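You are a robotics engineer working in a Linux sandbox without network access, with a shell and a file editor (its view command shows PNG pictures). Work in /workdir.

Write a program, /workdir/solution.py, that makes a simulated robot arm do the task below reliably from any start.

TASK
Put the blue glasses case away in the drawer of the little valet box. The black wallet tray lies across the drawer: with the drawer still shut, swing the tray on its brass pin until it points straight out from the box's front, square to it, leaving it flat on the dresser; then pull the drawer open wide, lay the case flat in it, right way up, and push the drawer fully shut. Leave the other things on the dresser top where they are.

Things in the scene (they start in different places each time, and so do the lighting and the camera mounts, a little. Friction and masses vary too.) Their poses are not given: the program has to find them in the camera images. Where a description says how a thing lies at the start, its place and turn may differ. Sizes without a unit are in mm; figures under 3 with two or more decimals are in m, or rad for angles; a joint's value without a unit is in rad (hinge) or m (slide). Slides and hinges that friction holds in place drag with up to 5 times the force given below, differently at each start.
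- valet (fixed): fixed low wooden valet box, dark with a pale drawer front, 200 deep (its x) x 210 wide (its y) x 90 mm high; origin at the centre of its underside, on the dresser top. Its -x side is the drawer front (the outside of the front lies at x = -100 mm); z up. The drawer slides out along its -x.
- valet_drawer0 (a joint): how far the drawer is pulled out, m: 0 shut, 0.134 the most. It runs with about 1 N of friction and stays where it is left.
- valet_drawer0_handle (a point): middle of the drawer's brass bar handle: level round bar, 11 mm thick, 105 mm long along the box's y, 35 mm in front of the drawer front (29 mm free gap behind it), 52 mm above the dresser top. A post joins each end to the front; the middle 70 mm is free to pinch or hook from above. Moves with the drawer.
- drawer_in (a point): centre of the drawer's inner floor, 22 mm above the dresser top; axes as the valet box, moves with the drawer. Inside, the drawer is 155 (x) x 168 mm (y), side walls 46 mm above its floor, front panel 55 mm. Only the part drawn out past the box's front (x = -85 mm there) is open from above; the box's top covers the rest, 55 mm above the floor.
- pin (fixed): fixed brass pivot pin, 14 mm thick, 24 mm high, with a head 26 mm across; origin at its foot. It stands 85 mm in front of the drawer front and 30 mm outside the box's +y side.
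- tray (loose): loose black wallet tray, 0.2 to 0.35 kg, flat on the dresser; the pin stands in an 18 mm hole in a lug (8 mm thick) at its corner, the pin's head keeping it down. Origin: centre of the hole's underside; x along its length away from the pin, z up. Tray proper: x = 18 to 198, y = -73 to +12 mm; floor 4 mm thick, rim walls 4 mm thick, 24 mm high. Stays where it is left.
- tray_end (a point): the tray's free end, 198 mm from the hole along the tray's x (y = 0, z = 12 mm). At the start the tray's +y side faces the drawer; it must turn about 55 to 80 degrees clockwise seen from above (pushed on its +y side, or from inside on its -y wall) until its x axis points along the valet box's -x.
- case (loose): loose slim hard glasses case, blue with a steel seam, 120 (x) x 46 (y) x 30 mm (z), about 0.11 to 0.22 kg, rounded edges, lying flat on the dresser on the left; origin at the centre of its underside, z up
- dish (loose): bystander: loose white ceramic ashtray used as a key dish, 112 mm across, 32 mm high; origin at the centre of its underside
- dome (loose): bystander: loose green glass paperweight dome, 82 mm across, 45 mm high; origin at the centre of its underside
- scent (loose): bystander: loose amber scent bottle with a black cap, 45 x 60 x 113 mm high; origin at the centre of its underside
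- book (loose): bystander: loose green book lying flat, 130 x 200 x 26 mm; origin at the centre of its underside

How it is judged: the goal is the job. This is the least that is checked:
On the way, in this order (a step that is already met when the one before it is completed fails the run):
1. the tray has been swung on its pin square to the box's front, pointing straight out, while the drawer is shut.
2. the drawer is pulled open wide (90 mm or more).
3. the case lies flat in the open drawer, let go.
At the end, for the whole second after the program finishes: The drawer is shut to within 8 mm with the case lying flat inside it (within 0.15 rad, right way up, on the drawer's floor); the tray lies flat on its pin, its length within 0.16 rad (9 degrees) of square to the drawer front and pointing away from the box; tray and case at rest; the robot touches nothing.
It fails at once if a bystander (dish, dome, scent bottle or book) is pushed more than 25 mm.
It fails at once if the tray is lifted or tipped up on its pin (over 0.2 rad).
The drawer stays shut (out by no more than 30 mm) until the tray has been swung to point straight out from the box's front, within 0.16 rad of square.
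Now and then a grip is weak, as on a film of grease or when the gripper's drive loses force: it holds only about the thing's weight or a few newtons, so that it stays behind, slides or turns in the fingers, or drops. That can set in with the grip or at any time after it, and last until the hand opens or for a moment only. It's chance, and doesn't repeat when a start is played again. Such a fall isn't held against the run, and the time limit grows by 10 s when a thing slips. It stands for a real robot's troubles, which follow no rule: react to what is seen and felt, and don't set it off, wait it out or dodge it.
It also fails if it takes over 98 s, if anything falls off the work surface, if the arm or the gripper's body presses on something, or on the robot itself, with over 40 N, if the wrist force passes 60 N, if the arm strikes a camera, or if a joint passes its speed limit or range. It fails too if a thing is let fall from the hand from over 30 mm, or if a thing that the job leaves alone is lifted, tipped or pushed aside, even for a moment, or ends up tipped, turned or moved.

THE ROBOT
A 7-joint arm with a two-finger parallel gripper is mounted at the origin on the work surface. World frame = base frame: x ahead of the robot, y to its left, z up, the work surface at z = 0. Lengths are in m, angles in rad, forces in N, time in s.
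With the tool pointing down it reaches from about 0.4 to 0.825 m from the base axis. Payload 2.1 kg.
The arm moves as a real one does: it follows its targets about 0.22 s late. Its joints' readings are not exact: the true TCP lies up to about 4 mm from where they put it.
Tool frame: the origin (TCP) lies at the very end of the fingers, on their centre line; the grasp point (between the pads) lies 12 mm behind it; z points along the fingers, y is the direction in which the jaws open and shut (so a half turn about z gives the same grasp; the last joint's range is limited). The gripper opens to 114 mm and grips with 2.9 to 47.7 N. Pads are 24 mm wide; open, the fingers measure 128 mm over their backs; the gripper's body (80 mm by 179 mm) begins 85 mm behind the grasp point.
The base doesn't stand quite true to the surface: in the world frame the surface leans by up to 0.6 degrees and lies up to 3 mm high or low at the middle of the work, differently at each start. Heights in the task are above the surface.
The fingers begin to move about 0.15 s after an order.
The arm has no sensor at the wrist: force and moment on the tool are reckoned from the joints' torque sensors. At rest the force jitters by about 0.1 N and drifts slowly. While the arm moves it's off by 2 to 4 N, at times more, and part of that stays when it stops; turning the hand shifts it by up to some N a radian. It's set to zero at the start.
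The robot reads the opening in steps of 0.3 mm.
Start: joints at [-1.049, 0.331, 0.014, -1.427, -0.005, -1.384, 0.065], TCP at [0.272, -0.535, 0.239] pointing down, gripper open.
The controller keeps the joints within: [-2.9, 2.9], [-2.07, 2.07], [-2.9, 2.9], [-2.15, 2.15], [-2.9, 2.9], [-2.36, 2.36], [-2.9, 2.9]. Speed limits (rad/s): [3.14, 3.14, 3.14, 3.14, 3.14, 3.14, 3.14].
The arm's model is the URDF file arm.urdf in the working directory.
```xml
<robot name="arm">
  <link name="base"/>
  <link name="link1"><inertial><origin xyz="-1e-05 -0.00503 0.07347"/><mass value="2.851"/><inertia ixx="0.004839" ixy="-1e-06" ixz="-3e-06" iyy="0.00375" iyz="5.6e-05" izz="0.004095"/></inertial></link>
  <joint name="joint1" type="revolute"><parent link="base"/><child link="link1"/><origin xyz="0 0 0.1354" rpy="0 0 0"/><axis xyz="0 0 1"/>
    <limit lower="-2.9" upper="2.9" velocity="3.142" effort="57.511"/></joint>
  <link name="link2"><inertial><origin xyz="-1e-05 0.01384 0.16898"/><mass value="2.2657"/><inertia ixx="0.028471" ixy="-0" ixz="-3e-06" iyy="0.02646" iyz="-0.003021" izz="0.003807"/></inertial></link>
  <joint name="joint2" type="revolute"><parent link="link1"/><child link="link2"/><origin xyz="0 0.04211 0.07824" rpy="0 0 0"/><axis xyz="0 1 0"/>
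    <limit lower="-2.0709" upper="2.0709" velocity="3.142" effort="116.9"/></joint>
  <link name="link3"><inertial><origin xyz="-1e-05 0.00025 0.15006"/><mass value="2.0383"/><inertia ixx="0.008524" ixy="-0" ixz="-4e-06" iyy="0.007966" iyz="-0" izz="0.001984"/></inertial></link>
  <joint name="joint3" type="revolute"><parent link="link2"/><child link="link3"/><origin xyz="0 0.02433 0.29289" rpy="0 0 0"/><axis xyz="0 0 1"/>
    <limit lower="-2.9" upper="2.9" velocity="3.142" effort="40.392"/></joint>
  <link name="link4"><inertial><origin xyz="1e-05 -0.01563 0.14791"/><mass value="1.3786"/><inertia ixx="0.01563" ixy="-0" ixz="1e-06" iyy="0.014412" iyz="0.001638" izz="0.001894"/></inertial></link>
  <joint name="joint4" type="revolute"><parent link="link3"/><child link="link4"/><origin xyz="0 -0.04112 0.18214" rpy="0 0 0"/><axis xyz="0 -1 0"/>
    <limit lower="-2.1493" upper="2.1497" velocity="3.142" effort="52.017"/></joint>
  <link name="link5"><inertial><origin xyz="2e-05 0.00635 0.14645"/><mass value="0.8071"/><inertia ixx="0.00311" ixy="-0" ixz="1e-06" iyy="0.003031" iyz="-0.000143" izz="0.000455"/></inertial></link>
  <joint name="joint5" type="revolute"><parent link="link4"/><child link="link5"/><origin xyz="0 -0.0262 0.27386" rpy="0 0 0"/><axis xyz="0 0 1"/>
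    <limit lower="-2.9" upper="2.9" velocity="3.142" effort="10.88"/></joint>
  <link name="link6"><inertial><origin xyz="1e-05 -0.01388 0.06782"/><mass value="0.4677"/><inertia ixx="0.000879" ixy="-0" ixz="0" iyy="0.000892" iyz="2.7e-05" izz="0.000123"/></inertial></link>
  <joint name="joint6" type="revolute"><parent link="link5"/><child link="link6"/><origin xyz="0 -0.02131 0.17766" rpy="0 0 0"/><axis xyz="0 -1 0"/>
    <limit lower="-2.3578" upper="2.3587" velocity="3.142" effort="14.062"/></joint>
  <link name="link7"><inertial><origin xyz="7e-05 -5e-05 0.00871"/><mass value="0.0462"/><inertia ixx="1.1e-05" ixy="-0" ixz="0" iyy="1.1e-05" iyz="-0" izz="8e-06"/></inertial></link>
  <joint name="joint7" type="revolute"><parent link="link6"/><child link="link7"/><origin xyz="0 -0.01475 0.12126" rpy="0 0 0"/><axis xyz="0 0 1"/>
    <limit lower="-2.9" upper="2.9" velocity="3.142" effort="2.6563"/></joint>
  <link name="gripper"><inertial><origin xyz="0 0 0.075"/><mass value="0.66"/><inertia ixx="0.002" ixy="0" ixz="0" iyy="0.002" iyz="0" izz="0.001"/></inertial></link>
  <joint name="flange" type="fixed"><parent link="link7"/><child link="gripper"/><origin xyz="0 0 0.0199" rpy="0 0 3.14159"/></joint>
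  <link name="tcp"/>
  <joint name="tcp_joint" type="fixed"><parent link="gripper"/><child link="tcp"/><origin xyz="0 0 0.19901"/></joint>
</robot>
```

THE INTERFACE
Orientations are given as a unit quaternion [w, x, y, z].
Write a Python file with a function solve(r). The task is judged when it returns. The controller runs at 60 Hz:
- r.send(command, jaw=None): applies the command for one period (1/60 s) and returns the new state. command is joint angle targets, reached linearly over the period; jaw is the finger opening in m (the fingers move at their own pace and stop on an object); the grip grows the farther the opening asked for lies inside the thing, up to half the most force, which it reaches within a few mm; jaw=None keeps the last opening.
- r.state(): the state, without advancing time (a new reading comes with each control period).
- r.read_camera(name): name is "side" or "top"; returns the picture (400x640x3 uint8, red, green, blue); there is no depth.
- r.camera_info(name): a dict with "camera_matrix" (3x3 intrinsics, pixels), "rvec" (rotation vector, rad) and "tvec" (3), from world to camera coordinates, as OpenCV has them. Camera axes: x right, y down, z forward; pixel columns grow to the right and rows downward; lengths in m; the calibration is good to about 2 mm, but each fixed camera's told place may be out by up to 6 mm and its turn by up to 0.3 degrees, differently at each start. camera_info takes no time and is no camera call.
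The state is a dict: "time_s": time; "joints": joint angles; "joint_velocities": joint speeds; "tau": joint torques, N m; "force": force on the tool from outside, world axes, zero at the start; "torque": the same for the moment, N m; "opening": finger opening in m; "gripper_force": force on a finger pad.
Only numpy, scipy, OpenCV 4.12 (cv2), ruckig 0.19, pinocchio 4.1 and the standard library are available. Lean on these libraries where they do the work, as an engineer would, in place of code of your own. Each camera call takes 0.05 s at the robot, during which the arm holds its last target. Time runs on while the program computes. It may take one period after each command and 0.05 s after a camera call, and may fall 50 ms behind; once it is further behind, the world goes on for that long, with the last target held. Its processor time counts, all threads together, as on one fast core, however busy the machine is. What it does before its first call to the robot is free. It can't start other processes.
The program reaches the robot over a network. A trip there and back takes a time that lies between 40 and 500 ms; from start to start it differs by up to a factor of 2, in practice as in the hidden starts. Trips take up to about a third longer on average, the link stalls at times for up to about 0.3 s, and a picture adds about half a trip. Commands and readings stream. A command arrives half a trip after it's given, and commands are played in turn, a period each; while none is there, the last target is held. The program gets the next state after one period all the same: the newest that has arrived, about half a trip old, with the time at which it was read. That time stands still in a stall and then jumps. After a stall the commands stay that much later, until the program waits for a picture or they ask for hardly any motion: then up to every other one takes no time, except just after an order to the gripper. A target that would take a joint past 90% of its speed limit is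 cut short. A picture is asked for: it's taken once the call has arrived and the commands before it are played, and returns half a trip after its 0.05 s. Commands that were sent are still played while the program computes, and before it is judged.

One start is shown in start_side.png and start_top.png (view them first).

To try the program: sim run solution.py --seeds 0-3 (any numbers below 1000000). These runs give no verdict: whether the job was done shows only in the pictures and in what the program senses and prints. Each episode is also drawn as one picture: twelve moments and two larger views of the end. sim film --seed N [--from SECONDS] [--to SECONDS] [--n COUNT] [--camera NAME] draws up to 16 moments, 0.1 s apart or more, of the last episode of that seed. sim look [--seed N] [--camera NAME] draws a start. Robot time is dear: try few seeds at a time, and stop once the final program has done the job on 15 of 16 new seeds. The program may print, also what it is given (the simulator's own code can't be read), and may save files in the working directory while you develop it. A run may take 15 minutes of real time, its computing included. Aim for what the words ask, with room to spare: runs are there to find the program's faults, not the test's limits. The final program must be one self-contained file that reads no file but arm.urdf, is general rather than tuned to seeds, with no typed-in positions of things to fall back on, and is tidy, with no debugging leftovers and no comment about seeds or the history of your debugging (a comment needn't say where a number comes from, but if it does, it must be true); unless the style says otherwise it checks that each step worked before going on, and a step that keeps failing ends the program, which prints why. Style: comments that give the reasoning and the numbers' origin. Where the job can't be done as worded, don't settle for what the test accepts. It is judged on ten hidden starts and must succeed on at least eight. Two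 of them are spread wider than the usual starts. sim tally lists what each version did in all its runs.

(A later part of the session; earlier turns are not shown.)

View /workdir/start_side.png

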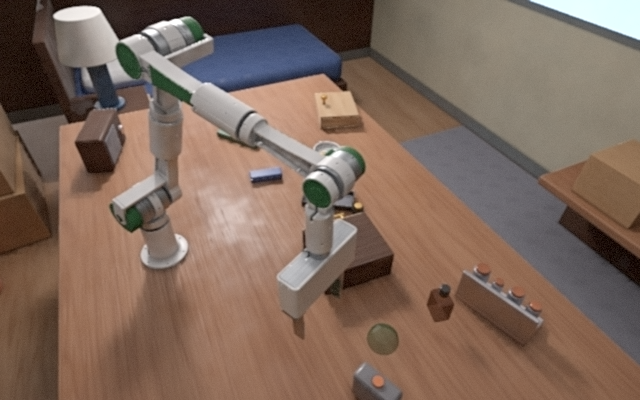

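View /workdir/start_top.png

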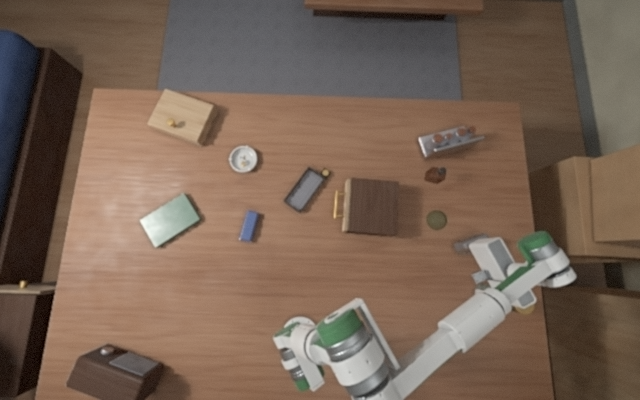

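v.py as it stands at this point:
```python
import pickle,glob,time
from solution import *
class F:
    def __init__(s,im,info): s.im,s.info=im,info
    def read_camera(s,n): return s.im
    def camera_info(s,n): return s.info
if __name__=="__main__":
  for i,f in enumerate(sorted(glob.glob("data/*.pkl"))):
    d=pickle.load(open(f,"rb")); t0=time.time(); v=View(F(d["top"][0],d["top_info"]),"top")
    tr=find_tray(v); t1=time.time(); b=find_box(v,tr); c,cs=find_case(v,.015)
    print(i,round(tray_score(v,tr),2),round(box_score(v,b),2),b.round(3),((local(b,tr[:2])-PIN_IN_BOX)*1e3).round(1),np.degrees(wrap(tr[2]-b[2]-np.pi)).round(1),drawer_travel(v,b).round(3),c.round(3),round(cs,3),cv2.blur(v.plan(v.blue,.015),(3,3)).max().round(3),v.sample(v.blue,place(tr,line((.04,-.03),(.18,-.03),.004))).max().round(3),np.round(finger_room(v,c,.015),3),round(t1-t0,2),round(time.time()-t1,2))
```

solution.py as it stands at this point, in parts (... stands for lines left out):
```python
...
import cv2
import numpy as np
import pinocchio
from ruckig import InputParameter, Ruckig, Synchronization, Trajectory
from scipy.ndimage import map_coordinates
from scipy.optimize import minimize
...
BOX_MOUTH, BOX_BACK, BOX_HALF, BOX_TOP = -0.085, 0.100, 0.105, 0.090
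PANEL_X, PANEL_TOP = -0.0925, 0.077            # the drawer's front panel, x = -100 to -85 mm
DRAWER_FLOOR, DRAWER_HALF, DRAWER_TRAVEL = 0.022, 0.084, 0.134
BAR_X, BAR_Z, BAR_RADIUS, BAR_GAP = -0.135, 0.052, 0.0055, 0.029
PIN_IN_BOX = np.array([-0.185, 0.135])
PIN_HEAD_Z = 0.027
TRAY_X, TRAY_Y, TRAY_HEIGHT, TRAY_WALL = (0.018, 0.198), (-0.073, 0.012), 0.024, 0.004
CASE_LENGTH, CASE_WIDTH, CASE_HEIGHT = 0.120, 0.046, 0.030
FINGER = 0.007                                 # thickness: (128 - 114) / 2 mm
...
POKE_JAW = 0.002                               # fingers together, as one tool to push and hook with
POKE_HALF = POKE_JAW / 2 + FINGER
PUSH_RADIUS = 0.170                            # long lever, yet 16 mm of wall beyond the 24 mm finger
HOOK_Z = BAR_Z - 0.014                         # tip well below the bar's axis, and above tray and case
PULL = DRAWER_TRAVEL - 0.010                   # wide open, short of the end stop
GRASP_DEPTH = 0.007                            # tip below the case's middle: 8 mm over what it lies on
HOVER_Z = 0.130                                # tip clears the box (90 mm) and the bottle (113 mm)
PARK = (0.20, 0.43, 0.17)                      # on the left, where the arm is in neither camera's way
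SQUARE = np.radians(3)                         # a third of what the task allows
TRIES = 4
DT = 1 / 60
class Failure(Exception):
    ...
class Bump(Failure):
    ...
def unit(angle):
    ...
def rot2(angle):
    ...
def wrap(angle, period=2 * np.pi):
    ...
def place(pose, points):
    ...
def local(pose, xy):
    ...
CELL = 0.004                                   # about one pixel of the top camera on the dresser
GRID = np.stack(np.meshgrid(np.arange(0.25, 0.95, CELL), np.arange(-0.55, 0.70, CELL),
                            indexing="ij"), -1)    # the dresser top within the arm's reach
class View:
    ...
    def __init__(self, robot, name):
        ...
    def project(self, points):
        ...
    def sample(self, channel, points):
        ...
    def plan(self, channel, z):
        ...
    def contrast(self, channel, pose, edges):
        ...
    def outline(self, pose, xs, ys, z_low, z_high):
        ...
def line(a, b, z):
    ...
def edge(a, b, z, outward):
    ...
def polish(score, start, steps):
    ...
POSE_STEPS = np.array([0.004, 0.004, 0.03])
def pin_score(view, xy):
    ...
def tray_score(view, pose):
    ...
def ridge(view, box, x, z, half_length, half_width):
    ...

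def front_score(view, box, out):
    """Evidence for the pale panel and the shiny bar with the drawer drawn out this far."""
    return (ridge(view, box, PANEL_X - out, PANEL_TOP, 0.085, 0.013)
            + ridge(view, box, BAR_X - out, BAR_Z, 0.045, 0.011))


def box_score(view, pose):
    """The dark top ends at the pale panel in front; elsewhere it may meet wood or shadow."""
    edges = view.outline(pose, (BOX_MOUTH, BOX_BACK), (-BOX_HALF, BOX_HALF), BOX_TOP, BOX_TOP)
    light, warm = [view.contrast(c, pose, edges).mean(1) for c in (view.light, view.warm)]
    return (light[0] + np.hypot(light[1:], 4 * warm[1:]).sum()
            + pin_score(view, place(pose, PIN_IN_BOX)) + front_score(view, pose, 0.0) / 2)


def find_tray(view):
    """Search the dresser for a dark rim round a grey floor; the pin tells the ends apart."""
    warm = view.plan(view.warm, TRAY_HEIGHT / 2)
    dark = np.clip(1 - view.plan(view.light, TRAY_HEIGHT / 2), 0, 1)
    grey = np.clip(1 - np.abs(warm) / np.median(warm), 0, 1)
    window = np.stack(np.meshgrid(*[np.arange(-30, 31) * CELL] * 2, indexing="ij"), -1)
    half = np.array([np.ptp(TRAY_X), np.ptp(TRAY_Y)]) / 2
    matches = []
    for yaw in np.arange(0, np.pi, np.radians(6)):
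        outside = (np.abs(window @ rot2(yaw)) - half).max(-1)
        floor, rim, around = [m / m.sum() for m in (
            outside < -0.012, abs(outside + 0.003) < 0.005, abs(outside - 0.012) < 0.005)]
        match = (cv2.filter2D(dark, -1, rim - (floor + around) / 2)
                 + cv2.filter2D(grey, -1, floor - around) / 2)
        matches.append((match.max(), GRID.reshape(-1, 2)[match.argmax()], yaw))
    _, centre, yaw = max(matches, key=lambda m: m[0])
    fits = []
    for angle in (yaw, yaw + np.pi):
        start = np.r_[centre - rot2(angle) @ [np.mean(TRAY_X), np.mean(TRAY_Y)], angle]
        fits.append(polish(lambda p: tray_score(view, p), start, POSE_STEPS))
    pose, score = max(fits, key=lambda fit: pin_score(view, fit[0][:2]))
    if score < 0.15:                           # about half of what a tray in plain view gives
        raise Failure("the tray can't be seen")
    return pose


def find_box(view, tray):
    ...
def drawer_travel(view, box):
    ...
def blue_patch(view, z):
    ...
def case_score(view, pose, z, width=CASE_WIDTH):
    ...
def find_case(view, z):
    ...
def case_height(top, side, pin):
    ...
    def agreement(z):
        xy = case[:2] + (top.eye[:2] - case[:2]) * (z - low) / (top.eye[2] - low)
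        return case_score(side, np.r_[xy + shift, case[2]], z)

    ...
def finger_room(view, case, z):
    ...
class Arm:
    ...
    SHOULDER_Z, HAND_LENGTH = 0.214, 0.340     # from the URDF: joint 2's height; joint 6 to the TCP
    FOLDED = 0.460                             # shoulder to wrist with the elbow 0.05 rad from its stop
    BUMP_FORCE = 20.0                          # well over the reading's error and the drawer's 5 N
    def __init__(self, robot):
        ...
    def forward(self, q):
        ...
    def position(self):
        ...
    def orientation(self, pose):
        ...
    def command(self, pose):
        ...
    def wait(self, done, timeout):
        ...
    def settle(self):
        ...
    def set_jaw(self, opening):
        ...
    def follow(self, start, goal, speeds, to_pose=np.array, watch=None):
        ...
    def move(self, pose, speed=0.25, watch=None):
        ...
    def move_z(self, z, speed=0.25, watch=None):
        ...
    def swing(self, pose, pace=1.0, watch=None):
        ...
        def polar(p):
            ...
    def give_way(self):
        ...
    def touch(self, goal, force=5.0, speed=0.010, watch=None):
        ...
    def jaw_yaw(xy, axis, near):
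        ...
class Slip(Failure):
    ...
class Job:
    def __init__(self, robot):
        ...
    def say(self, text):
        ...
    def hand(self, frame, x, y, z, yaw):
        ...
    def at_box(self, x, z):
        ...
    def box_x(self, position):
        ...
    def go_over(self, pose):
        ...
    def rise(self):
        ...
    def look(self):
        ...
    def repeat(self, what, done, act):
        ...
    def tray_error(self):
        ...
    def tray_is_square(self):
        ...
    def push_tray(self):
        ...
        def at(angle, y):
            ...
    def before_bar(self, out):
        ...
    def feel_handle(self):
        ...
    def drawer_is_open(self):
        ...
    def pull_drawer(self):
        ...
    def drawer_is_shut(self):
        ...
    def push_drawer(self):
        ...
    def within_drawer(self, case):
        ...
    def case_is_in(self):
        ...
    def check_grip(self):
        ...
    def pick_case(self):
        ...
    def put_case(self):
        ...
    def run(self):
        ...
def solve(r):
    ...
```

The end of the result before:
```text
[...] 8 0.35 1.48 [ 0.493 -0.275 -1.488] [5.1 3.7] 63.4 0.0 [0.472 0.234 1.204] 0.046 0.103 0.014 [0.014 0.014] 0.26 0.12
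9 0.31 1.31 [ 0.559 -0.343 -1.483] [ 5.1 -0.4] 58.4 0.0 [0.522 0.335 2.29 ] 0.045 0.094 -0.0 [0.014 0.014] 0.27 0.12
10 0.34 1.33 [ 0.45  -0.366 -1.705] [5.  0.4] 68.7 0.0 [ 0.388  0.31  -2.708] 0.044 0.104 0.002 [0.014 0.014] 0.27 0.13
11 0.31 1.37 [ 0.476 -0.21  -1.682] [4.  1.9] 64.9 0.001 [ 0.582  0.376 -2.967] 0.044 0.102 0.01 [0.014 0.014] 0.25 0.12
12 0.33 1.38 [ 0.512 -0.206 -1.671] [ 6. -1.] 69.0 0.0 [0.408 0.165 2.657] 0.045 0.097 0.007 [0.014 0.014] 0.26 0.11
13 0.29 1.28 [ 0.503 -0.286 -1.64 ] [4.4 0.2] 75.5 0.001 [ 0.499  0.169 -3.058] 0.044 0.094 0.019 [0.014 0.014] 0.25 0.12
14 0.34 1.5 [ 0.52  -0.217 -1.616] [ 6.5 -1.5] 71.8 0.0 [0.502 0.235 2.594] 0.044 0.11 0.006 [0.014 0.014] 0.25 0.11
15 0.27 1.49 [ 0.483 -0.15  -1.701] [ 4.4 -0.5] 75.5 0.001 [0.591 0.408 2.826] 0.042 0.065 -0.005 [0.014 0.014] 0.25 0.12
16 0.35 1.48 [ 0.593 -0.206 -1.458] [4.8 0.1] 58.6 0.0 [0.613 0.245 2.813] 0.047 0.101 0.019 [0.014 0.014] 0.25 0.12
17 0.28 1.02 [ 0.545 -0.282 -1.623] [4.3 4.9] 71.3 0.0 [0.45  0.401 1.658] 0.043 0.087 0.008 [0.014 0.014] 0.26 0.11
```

```bash
cd /workdir; python3 - <<'E'
s=open("solution.py").read()
i=s.index("def box_score"); j=s.index("def find_tray")
s=s[:i]+'''def box_score(view, pose):
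    """The dark top ends at the pale panel in front; elsewhere it may meet wood or shadow.

    A side that faces the camera shows an upper and a lower edge; scoring both keeps the fit
    from taking one for the other.
    """
    score = pin_score(view, place(pose, PIN_IN_BOX)) + front_score(view, pose, 0.0) / 2
    for z_low in (0.0, BOX_TOP):
        edges = view.outline(pose, (BOX_MOUTH, BOX_BACK), (-BOX_HALF, BOX_HALF), z_low, BOX_TOP)
        light, warm = [view.contrast(c, pose, edges).mean(1) for c in (view.light, view.warm)]
        score += np.hypot(light[1:], 4 * warm[1:]).sum() / 2
    return score + light[0]


'''+s[j:]
open("solution.py","w").write(s)
E
python3 v.py | cut -c1-75; cat solution.py wrap.py > dev.py; sim run dev.py --seeds 2-7 | grep -v drawn
```

```text
0 0.33 1.4 [ 0.578 -0.288 -1.437] [ 3.3 -0.9] 69.7 -0.001 [0.401 0.195 2.07
1 0.38 1.44 [ 0.424 -0.21  -1.72 ] [5.4 2. ] 56.9 0.001 [ 0.473  0.297 -3.0
2 0.37 1.54 [ 0.501 -0.192 -1.692] [4. 2.] 60.6 0.002 [0.47  0.39  0.964] 0
3 0.31 1.38 [ 0.546 -0.347 -1.542] [5.3 1.2] 68.8 0.0 [ 0.435  0.274 -3.068
4 0.34 1.05 [ 0.528 -0.188 -1.724] [3.1 5.4] 69.1 0.0 [0.456 0.249 2.754] 0
5 0.33 1.46 [ 0.5   -0.133 -1.64 ] [ 5.7 -2. ] 61.7 0.0 [0.428 0.366 1.717]
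6 0.28 1.01 [ 0.503 -0.305 -1.607] [4.1 3.3] 76.6 0.003 [0.538 0.34  1.341]
7 0.36 1.37 [ 0.52  -0.142 -1.645] [4.1 3.6] 63.5 0.0 [0.443 0.363 0.849] 0
8 0.35 1.48 [ 0.494 -0.275 -1.485] [5.5 3.4] 63.2 0.0 [0.472 0.234 1.204] 0
9 0.31 1.31 [ 0.558 -0.343 -1.485] [ 5.  -0.1] 58.5 0.0 [0.522 0.335 2.29 ]
10 0.34 1.31 [ 0.449 -0.366 -1.711] [4.6 0.9] 69.0 0.0 [ 0.388  0.31  -2.70
11 0.31 1.37 [ 0.477 -0.21  -1.677] [4.7 1.8] 64.6 0.001 [ 0.582  0.376 -2.
12 0.33 1.27 [ 0.513 -0.206 -1.668] [ 6.2 -1. ] 68.9 0.0 [0.408 0.165 2.657
13 0.29 1.23 [ 0.504 -0.286 -1.636] [4.8 0.1] 75.3 0.001 [ 0.499  0.169 -3.
14 0.34 1.43 [ 0.519 -0.216 -1.618] [ 6.3 -1.4] 72.0 0.0 [0.502 0.235 2.594
15 0.27 1.44 [ 0.483 -0.15  -1.704] [ 4.1 -0.3] 75.7 0.001 [0.591 0.408 2.8
16 0.35 1.39 [ 0.592 -0.206 -1.461] [4.6 0.5] 58.8 0.0 [0.613 0.245 2.813] 
17 0.28 1.02 [ 0.546 -0.283 -1.62 ] [4.5 4.7] 71.2 0.0 [0.45  0.401 1.658] 
seed 2: ran (56.5 s, 1.79 s of it while the program computed)
  peaks (forces smoothed over 0.04 s; joint_speed as a share of its limit): {'wrist_N': 14.08, 'joint_speed': 0.83}
  printed:
      0.0 s  tray 60.6 degrees from square
     10.5 s  tray -3.2 degrees from square
     17.8 s  tray 0.4 degrees from square
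     17.8 s  drawer 2 mm out
     30.5 s  drawer 124 mm out
     30.5 s  case outside the drawer at [-0.567 -0.103] w 0.045 h 0.033
     41.9 s  [ 0.50949073 -0.04636308  0.0270084 ] [-9.17490186e-03  9.12394148e-06]
     44.8 s  case in the drawer at [-0.145 -0.006] w 0.048 h 0.052
     44.8 s  drawer 124 mm out
     51.8 s  handle stopped -0.2 mm from where it was felt when shut
     54.6 s  drawer 2 mm out
     54.6 s  tray 0.4 degrees from square
     54.6 s  done
    logs/17948179787.pkl
seed 3: ran (50.46 s, 1.57 s of it while the program computed)
  peaks (forces smoothed over 0.04 s; joint_speed as a share of its limit): {'wrist_N': 11.71, 'joint_speed': 0.67}
  printed:
      0.0 s  tray 68.8 degrees from square
     10.7 s  tray -1.4 degrees from square
     10.7 s  drawer 0 mm out
     23.8 s  drawer 125 mm out
     23.8 s  case outside the drawer at [-0.62  -0.095] w 0.046 h 0.022
     34.9 s  [ 0.53624744 -0.19597608  0.02979332] [-0.00546106  0.00393888]
     38.0 s  case in the drawer at [-0.145 -0.002] w 0.048 h 0.055
     38.0 s  drawer 125 mm out
     45.4 s  handle stopped -0.7 mm from where it was felt when shut
     48.5 s  drawer 0 mm out
     48.5 s  tray -1.3 degrees from square
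     48.5 s  done
    logs/17939924295.pkl
seed 4: ran (48.13 s, 1.54 s of it while the program computed)
  peaks (forces smoothed over 0.04 s; joint_speed as a share of its limit): {'wrist_N': 11.68, 'joint_speed': 0.5}
  printed:
      0.0 s  tray 69.1 degrees from square
     10.9 s  tray -0.3 degrees from square
     10.9 s  drawer 0 mm out
     23.1 s  drawer 124 mm out
     23.1 s  case outside the drawer at [-0.415 -0.14 ] w 0.043 h 0.032
     33.6 s  [ 0.55065489 -0.04176772  0.03008891] [0.00022647 0.00114353]
     36.4 s  case in the drawer at [-0.145 -0.001] w 0.046 h 0.052
     36.4 s  drawer 124 mm out
     43.4 s  handle stopped -0.1 mm from where it was felt when shut
     46.3 s  drawer 0 mm out
     46.3 s  tray -0.2 degrees from square
     46.3 s  done
    logs/17940017860.pkl
seed 5: ran (48.63 s, 1.53 s of it while the program computed)
  peaks (forces smoothed over 0.04 s; joint_speed as a share of its limit): {'wrist_N': 14.34, 'joint_speed': 0.55}
  printed:
      0.0 s  tray 61.7 degrees from square
     10.3 s  tray -0.3 degrees from square
     10.3 s  drawer 0 mm out
     22.5 s  drawer 124 mm out
     22.5 s  case outside the drawer at [-0.486 -0.109] w 0.048 h 0.025
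     34.5 s  [0.50795039 0.01429795 0.02716428] [-0.00216152  0.0011081 ]
     37.2 s  case in the drawer at [-0.147  0.001] w 0.047 h 0.049
     37.2 s  drawer 124 mm out
     44.0 s  handle stopped -0.0 mm from where it was felt when shut
     46.8 s  drawer 0 mm out
     46.8 s  tray -0.3 degrees from square
     46.8 s  done
    logs/17940053727.pkl
seed 6: ran (49.38 s, 1.44 s of it while the program computed)
  peaks (forces smoothed over 0.04 s; joint_speed as a share of its limit): {'wrist_N': 9.39, 'joint_speed': 0.72}
  printed:
      0.0 s  tray 76.6 degrees from square
     10.9 s  tray -1.6 degrees from square
     10.9 s  drawer 1 mm out
     23.9 s  drawer 124 mm out
     23.9 s  case outside the drawer at [-0.639  0.008] w 0.046 h 0.032
     34.2 s  [ 0.50595262 -0.15481473  0.03222898] [-0.00265067  0.00294009]
     37.2 s  case in the drawer at [-0.146 -0.005] w 0.043 h 0.054
     37.2 s  drawer 124 mm out
     44.4 s  handle stopped -0.7 mm from where it was felt when shut
     47.5 s  drawer 1 mm out
     47.5 s  tray -1.5 degrees from square
     47.5 s  done
    logs/17979551400.pkl
seed 7: ran (47.48 s, 1.46 s of it while the program computed)
  peaks (forces smoothed over 0.04 s; joint_speed as a share of its limit): {'wrist_N': 10.43, 'joint_speed': 0.53}
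  printed:
      0.0 s  tray 63.5 degrees from square
     10.5 s  tray -2.2 degrees from square
     10.5 s  drawer 0 mm out
     22.7 s  drawer 125 mm out
     22.7 s  case outside the drawer at [-0.49  -0.116] w 0.048 h 0.034
     33.4 s  [0.5267102  0.00850718 0.02761632] [-0.00418483  0.00313092]
     36.1 s  case in the drawer at [-0.147 -0.003] w 0.046 h 0.053
     36.1 s  drawer 125 mm out
     42.7 s  handle stopped -0.2 mm from where it was felt when shut
     45.5 s  drawer 0 mm out
     45.5 s  tray -2.2 degrees from square
     45.5 s  done
    logs/17977443100.pkl
6 run
```

```bash
cd /workdir; cat > v3.py <<'E'
from v import *
import solution as S
for f in sorted(glob.glob("logs/*")):
    log,ims=pickle.load(open(f,"rb"))
    q=np.array([l[0] for l in log]); dq=np.abs(np.diff(q,axis=0))*60; k=np.unravel_index(dq.argmax(),dq.shape)
    V=np.abs([l[2]["joint_velocities"] for l in log]); m=np.unravel_index(V.argmax(),V.shape)
    print(f,dq.max().round(2),k[1],log[k[0]][2]["time_s"],V.max().round(2),m[1],log[m[0]][2]["time_s"],np.abs(q).max(0).round(2),end=" ")
    v=View(F(*ims[0][2:]),"top"); b=find_box(v,find_tray(v))
    for i,im in enumerate(ims):
        if im[0]=="side": print(round(case_height(View(F(*ims[i-1][2:]),"top"),View(F(*im[2:]),"side"),place(b,PIN_IN_BOX))*1e3),end=" ")
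    print()
E
python3 - <<'E'
s=open("/workdir/solution.py").read()
s=s.replace('''        return case_score(side, np.r_[xy + shift, case[2]], z)
''','''        pose, lid = np.r_[xy + shift, case[2]], z + CASE_HEIGHT / 2    # from the side only the lid is blue
        edges = side.outline(pose, (-CASE_LENGTH / 2, CASE_LENGTH / 2), (-CASE_WIDTH / 2, CASE_WIDTH / 2), lid, lid)
        return side.contrast(side.warm, pose, edges).mean()
''')
open("/workdir/solution.py","w").write(s)
E
python3 v3.py
```

```text
logs/17690660955.pkl 1.7 6 25.0167 1.98 6 45.375 [1.2  0.61 0.02 2.09 0.01 1.38 1.63] 
logs/17695302750.pkl 1.51 6 18.2 1.78 6 18.725 [1.2  0.59 0.02 2.1  0.01 1.38 2.13] 
logs/17939924295.pkl 1.31 6 11.575 2.11 6 43.0833 [1.2  0.61 0.02 1.93 0.01 1.38 1.63] 0 38 
logs/17940017860.pkl 1.55 6 11.7083 1.56 6 12.2667 [1.2  0.73 0.02 1.91 0.01 1.38 2.01] 8 43 
logs/17940053727.pkl 1.7 6 11.275 1.74 6 12.1333 [1.2  0.64 0.02 1.98 0.01 1.38 2.21] 0 40 
logs/17948179787.pkl 1.55 6 18.725 2.28 6 51.8 [1.2  0.71 0.02 1.96 0.01 1.37 2.1 ] 0 43 
logs/17977443100.pkl 1.68 6 11.3 1.67 6 12.425 [1.2  0.69 0.02 1.93 0.01 1.37 2.02] 6 43 
logs/17979551400.pkl 1.36 6 11.7917 2.27 6 16.6833 [1.2  0.59 0.02 1.99 0.01 1.38 1.76] 7 41
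```

```bash
cd /workdir; python3 - <<'E'
import pickle,numpy as np,glob
np.set_printoptions(suppress=True,linewidth=200,precision=3)
for f,a,b in (("17948179787",50.9,52.2),("17979551400",16.2,17.1)):
    log,_=pickle.load(open(f"logs/{f}.pkl","rb"))
    for q,j,s in log:
        if a<s["time_s"]<b: print(round(s["time_s"],3),round((s["joints"][6]-q[6])*1e3,1),s["joint_velocities"][4:],s["tau"][6].round(2),s["force"].round(1),round(s["gripper_force"],1),round(s["opening"]*1e3,1))
for f in sorted(glob.glob("logs/*")):
    log,_=pickle.load(open(f,"rb")); v=np.array([l[2]["joint_velocities"][6] for l in log]); d=np.abs(np.diff(v))
    print(f,sorted({round(log[i][2]["time_s"]*2)/2 for i in np.where(d>.4)[0]}),d.max().round(1))
E
```

```text
50.908 2.6 [-0.139 -0.029  0.688] 0.02 [ 0.6  8.3 -1.2] 0.0 1.9
50.925 8.7 [ 0.175  0.022 -0.261] -0.04 [ 1.1  4.5 -0.4] 1.4 1.9
50.942 5.3 [ 0.162  0.048 -0.738] -0.06 [0.4 3.7 0. ] 2.3 1.9
50.95 1.3 [ 0.013 -0.023  0.183] 0.04 [0.6 5.7 0.7] 2.6 1.9
50.95 1.6 [ 0.013 -0.023  0.183] 0.04 [0.6 5.7 0.7] 2.6 1.9
50.967 9.2 [-0.117 -0.029  0.339] -0.03 [ 1.1  4.8 -0.4] 1.1 1.9
51.008 11.3 [-0.164  0.012  0.662] 0.07 [-1.1  3.2 -0.3] 1.6 1.9
51.017 9.9 [ 0.172  0.04  -0.466] -0.08 [ 0.   4.4 -0.4] 1.3 1.9
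51.033 3.5 [ 0.166  0.033 -0.912] -0.08 [-0.4  3.1  0.8] 2.3 1.9
51.058 9.6 [ 0.119  0.011 -0.103] -0.09 [ 0.5  4.5 -0.3] 1.1 1.9
51.075 7.2 [ 0.14   0.045 -0.668] -0.05 [-0.2  3.8  0.2] 2.0 1.9
51.092 2.6 [-0.154 -0.026  0.7  ] 0.11 [ 0.3  7.3 -1.4] 0.0 1.9
51.108 8.8 [ 0.095 -0.012 -0.077] -0.14 [ 0.4  4.5 -0.8] 1.3 1.9
51.125 5.5 [ 0.08   0.029 -0.601] -0.12 [ 0.2  4.7 -0.4] 1.9 1.9
51.142 5.0 [0.006 0.053 0.377] -0.09 [-0.5  4.2 -1.1] 3.1 1.9
51.158 8.1 [ 0.084 -0.02  -0.219] -0.04 [ 0.1  4.4 -0.7] 1.7 1.9
51.175 2.0 [ 0.035 -0.014 -0.511] -0.04 [ 0.3  5.3 -0.8] 1.9 1.9
51.183 3.5 [-0.17  -0.047  0.887] 0.01 [ 0.4  9.1 -1.9] 0.0 1.9
51.2 9.6 [ 0.154  0.023 -0.482] -0.05 [ 0.5  4.7 -1.5] 1.1 1.9
51.217 2.7 [ 0.163  0.035 -0.884] -0.02 [ 0.   2.7 -0.8] 2.2 1.9
51.233 11.1 [-0.085  0.023  0.589] 0.01 [-0.5  2.3 -0.8] 2.1 1.9
51.258 3.8 [ 0.119  0.044 -0.863] -0.08 [-0.1  4.2 -1.2] 2.2 1.9
51.275 8.8 [-0.078  0.038  0.473] -0.03 [-0.   3.4 -1.5] 2.2 1.9
51.283 9.0 [ 0.174 -0.005 -0.223] 0.02 [ 1.1  4.6 -1.3] 1.9 1.9
51.3 5.1 [ 0.109  0.045 -0.76 ] -0.09 [ 0.1  3.6 -1. ] 2.5 1.9
51.308 0.4 [ 0.178 -0.012  0.194] -0.01 [-0.1  5.2  0.4] 4.5 1.9
51.325 11.5 [ 0.036 -0.003  0.178] -0.07 [ 0.3  5.  -0.6] 2.4 1.9
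51.358 7.3 [-0.349 -0.025  1.252] -0.01 [ 0.4  7.7 -2.5] 0.7 1.9
51.375 5.5 [-0.122 -0.085 -0.48 ] -0.01 [ 1.9  7.9 -1.2] 0.6 1.9
51.392 4.6 [-0.31   0.016  0.982] 0.14 [ 0.9  7.6 -1.6] 1.0 1.9
51.408 6.2 [-0.056 -0.068 -0.203] 0.02 [ 1.5  7.1 -1.2] 1.0 1.9
51.425 -0.2 [-0.14  -0.044  0.869] 0.13 [ 1.6 11.2 -1.8] 0.0 1.9
51.442 5.9 [ 0.342  0.017 -0.874] 0.11 [2.3 4.5 1.1] 2.9 1.9
51.45 1.4 [-0.316 -0.087 -0.355] 0.01 [1.3 7.6 0.4] 0.6 1.9
51.467 6.6 [-0.103  0.033  0.556] 0.1 [1.9 5.2 1.4] 2.2 1.9
51.492 -2.6 [ 0.446  0.018 -0.524] 0.17 [1.5 4.2 5.4] 8.4 1.9
51.508 7.7 [ 0.366  0.085 -0.667] 0.08 [1.3 2.4 1.4] 5.7 1.9
51.517 2.1 [-0.159 -0.099 -0.406] 0.09 [ 2.8  9.5 -0.9] 0.7 1.9
51.533 0.5 [0.352 0.035 0.116] 0.22 [2.  4.3 3.6] 8.3 1.9
51.558 -2.8 [-0.013 -0.027 -0.289] 0.08 [1.8 8.4 0.9] 3.3 1.9
51.575 3.0 [-0.099  0.019  0.417] 0.0 [ 1.8  6.9 -0.8] 3.6 1.9
51.592 -0.9 [ 0.029 -0.041 -0.797] 0.07 [ 2.1  7.4 -0.4] 2.2 1.9
51.608 2.8 [0.06  0.014 0.555] 0.01 [ 1.6  8.6 -0.1] 3.1 1.9
51.625 -0.2 [ 0.148 -0.035 -1.256] -0.02 [ 1.4  7.  -0.5] 2.8 1.9
51.642 2.7 [0.65  0.081 0.381] 0.01 [0.3 2.7 6.8] 11.1 1.9
51.658 1.8 [ 0.184  0.024 -2.257] -0.09 [-0.1  0.6  1.5] 5.9 1.9
51.675 10.9 [-0.545 -0.024  1.029] -0.19 [-0.7  6.2 -1. ] 1.0 1.9
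51.692 -4.4 [-0.201 -0.021  1.489] 0.24 [-0.8  8.7 -1.3] 1.9 1.9
51.708 4.9 [-0.086 -0.098 -0.586] -0.13 [ 0.2  8.5 -1. ] 2.3 1.9
51.725 -3.0 [0.011 0.023 1.059] 0.01 [-0.5  8.7  0.2] 2.9 1.9
51.742 4.4 [ 0.15  -0.004 -1.362] -0.22 [-0.3  4.1 -0.8] 4.5 1.9
51.758 1.0 [-0.283  0.066  1.411] -0.04 [-1.3  6.6 -1.6] 2.4 1.9
51.775 6.4 [-0.437 -0.053 -1.132] -0.17 [-0.5  6.2 -0.7] 2.1 1.9
51.783 -10.1 [ 0.741 -0.001 -0.932] 0.15 [-0.5  4.1  5.7] 10.5 1.9
51.8 6.8 [ 0.268  0.089 -2.283] -0.33 [-0.4  0.7  1.3] 6.3 1.9
51.817 2.6 [-0.048  0.089  1.796] 0.0 [-0.8  7.1 -0.2] 2.9 1.9
51.842 -6.3 [-0.292 -0.011  1.067] 0.13 [ 0.4 14.8 -2.6] 0.0 1.9
51.858 6.9 [-0.406 -0.069  0.007] -0.16 [ 1.4 10.4 -1.5] 0.1 1.9
51.875 -8.5 [-0.136 -0.06   1.469] 0.4 [ 0.6 15.5 -2.8] 0.0 1.9
51.892 2.0 [-0.13  -0.06  -0.573] -0.04 [ 2.3  9.7 -0.9] 1.5 1.9
51.9 -6.1 [ 0.089 -0.041 -1.42 ] -0.08 [-0.4  6.2  0.5] 4.2 1.9
51.917 2.3 [-0.036  0.055  0.568] -0.06 [-0.1  6.6  0.9] 4.2 1.9
51.942 -7.2 [-0.429  0.019  1.108] 0.01 [ 0.4  7.9 -0.6] 1.5 1.9
51.95 -4.6 [-0.052 -0.005  0.793] 0.07 [ 1.3 11.6 -1.7] 0.0 1.9
51.967 -16.0 [ 0.664 -0.006 -1.535] 0.1 [0.8 5.1 5. ] 8.5 1.9
51.992 -7.3 [-0.166 -0.115 -0.557] -0.08 [1.4 7.  0.4] 2.8 1.9
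52.008 -13.3 [-0.71  -0.035  1.625] 0.14 [ 0.4 11.3 -1.8] 0.0 1.9
52.025 -9.9 [-0.249 -0.074 -0.747] 0.02 [ 1.5  6.4 -0.2] 2.3 1.9
52.033 -24.1 [ 0.578  0.015 -1.18 ] 0.07 [0.1 5.6 4.7] 8.1 1.9
52.05 -12.2 [ 0.175  0.072 -0.109] -0.13 [ 1.5  7.9 -0.3] 1.5 1.9
52.075 -21.1 [-0.701 -0.035  1.666] 0.12 [ 1.5 11.7 -1.9] 0.0 1.9
52.092 -17.5 [-0.245 -0.082 -0.742] 0.12 [2.4 6.2 0.1] 2.5 1.9
52.1 -31.5 [ 0.549  0.014 -1.149] 0.19 [1. 5. 4.] 7.9 1.9
52.117 -19.0 [ 0.171  0.073 -0.041] 0.0 [ 2.   7.6 -0.3] 1.4 1.9
52.142 -29.4 [-0.095  0.027  1.419] 0.26 [2.  8.2 0.5] 2.4 1.9
52.158 -23.2 [-0.035 -0.025 -1.438] -0.05 [1.8 4.8 0. ] 3.9 1.9
52.167 -37.4 [ 0.177 -0.025 -0.282] 0.23 [0.4 6.8 3.2] 5.4 1.9
52.183 -23.5 [ 0.312  0.081 -0.803] -0.05 [0.8 2.6 0.5] 3.9 1.9
16.208 10.9 [ 0.002 -0.002 -0.027] -0.5 [-3.5 -0.1  0.2] 0.0 1.9
16.225 10.9 [-0.    -0.003 -0.026] -0.61 [-4.1 -0.1  0.5] 0.0 1.9
16.242 10.9 [ 0.001 -0.004 -0.027] -0.55 [-3.9 -0.2  0.5] 0.0 1.9
16.242 11.3 [ 0.001 -0.004 -0.027] -0.55 [-3.9 -0.2  0.5] 0.0 1.9
16.275 8.6 [ 0.023 -0.003  0.013] -0.43 [-3.6  0.8  0.7] 0.8 1.9
16.292 9.1 [-0.029 -0.013 -0.038] -0.56 [-3.8  0.9  0.6] 0.5 1.9
16.308 10.1 [-0.105  0.008  0.182] -0.54 [-4.2  1.2  0.2] 0.0 1.9
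16.325 11.7 [ 0.071 -0.013 -0.051] -0.6 [-4.2  0.   0.7] 0.1 1.9
16.342 11.9 [-0.032  0.024  0.038] -0.57 [-3.9  1.2  0.5] 0.0 1.9
16.358 9.8 [ 0.107 -0.046 -0.398] -0.6 [-3.8  1.7  0.8] 1.0 1.9
16.367 8.7 [-0.063  0.005  0.215] -0.46 [-4.   3.6  0.7] 0.4 1.9
16.392 8.9 [ 0.1   -0.014 -0.464] -0.58 [-3.5  1.6  0.8] 1.7 1.9
16.408 13.1 [-0.009  0.043  0.199] -0.48 [-3.5  2.   0.4] 1.5 1.9
16.417 12.8 [ 0.107 -0.049 -0.244] -0.57 [-2.8  2.6  0.5] 1.7 1.9
16.433 7.2 [ 0.291 -0.071 -0.143] -0.42 [-2.5  2.3  2.9] 5.4 1.9
16.458 12.8 [-0.1   -0.059 -0.187] -0.45 [-2.8  5.2  1.2] 0.8 1.9
16.475 7.6 [-0.111 -0.046  0.789] -0.3 [-3.1  8.4 -0.1] 0.0 1.9
16.483 6.7 [-0.147  0.082  0.523] -0.39 [-4.1  2.9  0.7] 2.8 1.9
16.5 -5.6 [-0.229 -0.002 -0.196] -0.39 [-3.6  6.   0.2] 1.2 1.9
16.517 -6.4 [-0.484  0.042  1.233] -0.23 [-3.5  8.1 -0.9] 0.0 1.9
16.542 -11.2 [ 0.371 -0.064 -0.75 ] -0.59 [-4.   2.6  3.8] 8.6 1.9
16.558 -6.2 [-0.083  0.023  0.461] -0.61 [-3.7  8.8 -1. ] 0.6 1.9
16.575 -9.4 [ 0.02  -0.061 -0.751] -0.71 [-3.7  7.9 -0.2] 2.0 1.9
16.575 -9.7 [ 0.02  -0.061 -0.751] -0.71 [-3.7  7.9 -0.2] 2.0 1.9
16.592 -10.6 [ 0.007 -0.017  0.401] -0.58 [-3.4  8.5  0.7] 3.1 1.9
16.625 -11.8 [0.187 0.009 0.384] -0.35 [-2.9  4.6  1.5] 7.3 1.9
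16.642 -8.1 [ 0.238 -0.031 -0.733] -0.27 [-2.1  4.4  0.6] 5.4 1.9
16.658 -17.1 [-0.211  0.043  0.874] -0.22 [-3.4 10.9 -1.2] 0.5 1.9
16.667 -11.1 [ 0.505 -0.065  0.471] -0.41 [-2.7  3.6  5. ] 10.9 1.9
16.683 -16.9 [ 0.26  -0.085 -2.266] -0.42 [-3.   3.7  1.4] 6.1 1.9
16.708 -17.1 [-0.019 -0.13  -0.872] -0.21 [-1.6  9.   1. ] 1.5 1.9
16.725 -17.6 [ 0.386 -0.05   0.57 ] -0.18 [-3.1  5.4  3.9] 7.7 1.9
16.742 -21.0 [ 0.25  -0.119 -2.032] -0.2 [-1.9  4.4  0.3] 5.0 1.9
16.758 -13.9 [0.322 0.055 0.441] -0.29 [-2.8  3.1  0.8] 7.0 1.9
16.767 -15.3 [-0.205 -0.118 -0.114] -0.17 [-3.2  9.2 -0.2] 1.7 1.9
16.792 -17.7 [0.516 0.001 0.365] -0.41 [-4.9 -0.1  4.5] 12.9 1.9
16.8 -12.3 [-0.451  0.063  0.597] -0.41 [-4.5  8.4 -0.8] 0.3 1.9
16.817 -26.5 [-0.086  0.015  0.912] -0.21 [-5.8  6.6  0.3] 3.1 1.9
16.825 -15.7 [0.23  0.018 1.306] -0.34 [-3.7  4.3  2.7] 6.4 1.9
16.842 -21.0 [ 0.027 -0.111 -1.791] -0.43 [-4.6  3.1 -1.2] 3.7 1.9
16.867 -12.4 [-0.089 -0.098 -0.242] -0.52 [-5.   6.1 -0.5] 0.7 1.9
16.875 -13.7 [-0.152  0.078 -0.397] -0.52 [-6.3  3.5  0.1] 2.2 1.9
16.892 -16.6 [-0.425  0.083  1.05 ] -0.41 [-5.1  5.8 -1.5] 0.0 1.9
16.908 -7.5 [-0.11  -0.021 -0.067] -0.58 [-4.3  2.8 -1.1] 1.3 1.9
16.933 -17.5 [-0.104  0.052  0.504] -0.41 [-5.8  4.3 -0.8] 0.1 1.9
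16.95 -7.5 [-0.12   0.058  0.623] -0.47 [-5.5  2.6 -0.3] 0.7 1.9
16.967 -7.5 [-0.082  0.038 -0.17 ] -0.58 [-5.7  3.  -0.5] 0.5 1.9
16.983 -11.6 [ 0.002 -0.012 -0.333] -0.59 [-5.4  2.1 -0.7] 0.9 1.9
17.008 -8.4 [-0.029  0.062  0.415] -0.31 [-5.4  1.3 -0.2] 0.4 1.9
17.025 -2.6 [ 0.012 -0.023  0.216] -0.26 [-4.4  0.5 -0.3] 0.8 1.9
17.033 -2.3 [-0.046  0.074 -0.089] -0.36 [-4.8  0.8 -0.2] 0.3 1.9
17.05 -3.7 [ 0.001 -0.018 -0.104] -0.37 [-4.   0.1 -0.4] 0.5 1.9
17.05 -3.7 [ 0.001 -0.018 -0.104] -0.37 [-4.   0.1 -0.4] 0.5 1.9
17.05 -3.6 [ 0.001 -0.018 -0.104] -0.37 [-4.   0.1 -0.4] 0.5 1.9
17.05 -3.6 [ 0.001 -0.018 -0.104] -0.37 [-4.   0.1 -0.4] 0.5 1.9
17.05 -3.5 [ 0.001 -0.018 -0.104] -0.37 [-4.   0.1 -0.4] 0.5 1.9
17.05 -3.4 [ 0.001 -0.018 -0.104] -0.37 [-4.   0.1 -0.4] 0.5 1.9
17.05 -3.3 [ 0.001 -0.018 -0.104] -0.37 [-4.   0.1 -0.4] 0.5 1.9
17.05 -3.3 [ 0.001 -0.018 -0.104] -0.37 [-4.   0.1 -0.4] 0.5 1.9
17.05 -3.2 [ 0.001 -0.018 -0.104] -0.37 [-4.   0.1 -0.4] 0.5 1.9
17.05 -3.1 [ 0.001 -0.018 -0.104] -0.37 [-4.   0.1 -0.4] 0.5 1.9
logs/17690660955.pkl [16.0, 16.5, 17.0, 39.5, 42.0, 42.5, 43.0, 43.5, 44.0, 44.5, 45.0, 45.5] 3.1
logs/17695302750.pkl [14.5, 18.5, 19.0, 26.5, 27.0, 32.0, 43.0, 46.0, 47.5] 2.2
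logs/17939924295.pkl [4.5, 16.5, 17.0, 37.5, 42.0, 42.5, 43.0, 43.5, 44.0, 44.5, 45.0, 45.5, 46.0, 47.0] 3.8
logs/17940017860.pkl [13.0, 35.5, 40.0] 0.6
logs/17940053727.pkl [9.5, 36.0, 36.5, 39.0, 40.5] 0.8
logs/17948179787.pkl [15.0, 19.0, 20.0, 23.5, 38.0, 42.0, 44.0, 44.5, 48.5, 49.0, 49.5, 50.0, 50.5, 51.0, 51.5, 52.0, 52.5, 53.5] 4.1
logs/17977443100.pkl [2.0, 11.5, 15.5, 16.0, 18.5, 19.0, 20.0, 20.5, 24.5, 35.0, 39.5, 42.0, 42.5, 44.5] 1.4
logs/17979551400.pkl [12.5, 13.5, 16.5, 17.0, 31.0, 37.0, 41.0, 41.5, 42.0, 42.5, 43.0, 43.5, 44.0, 44.5, 45.0] 3.1
```

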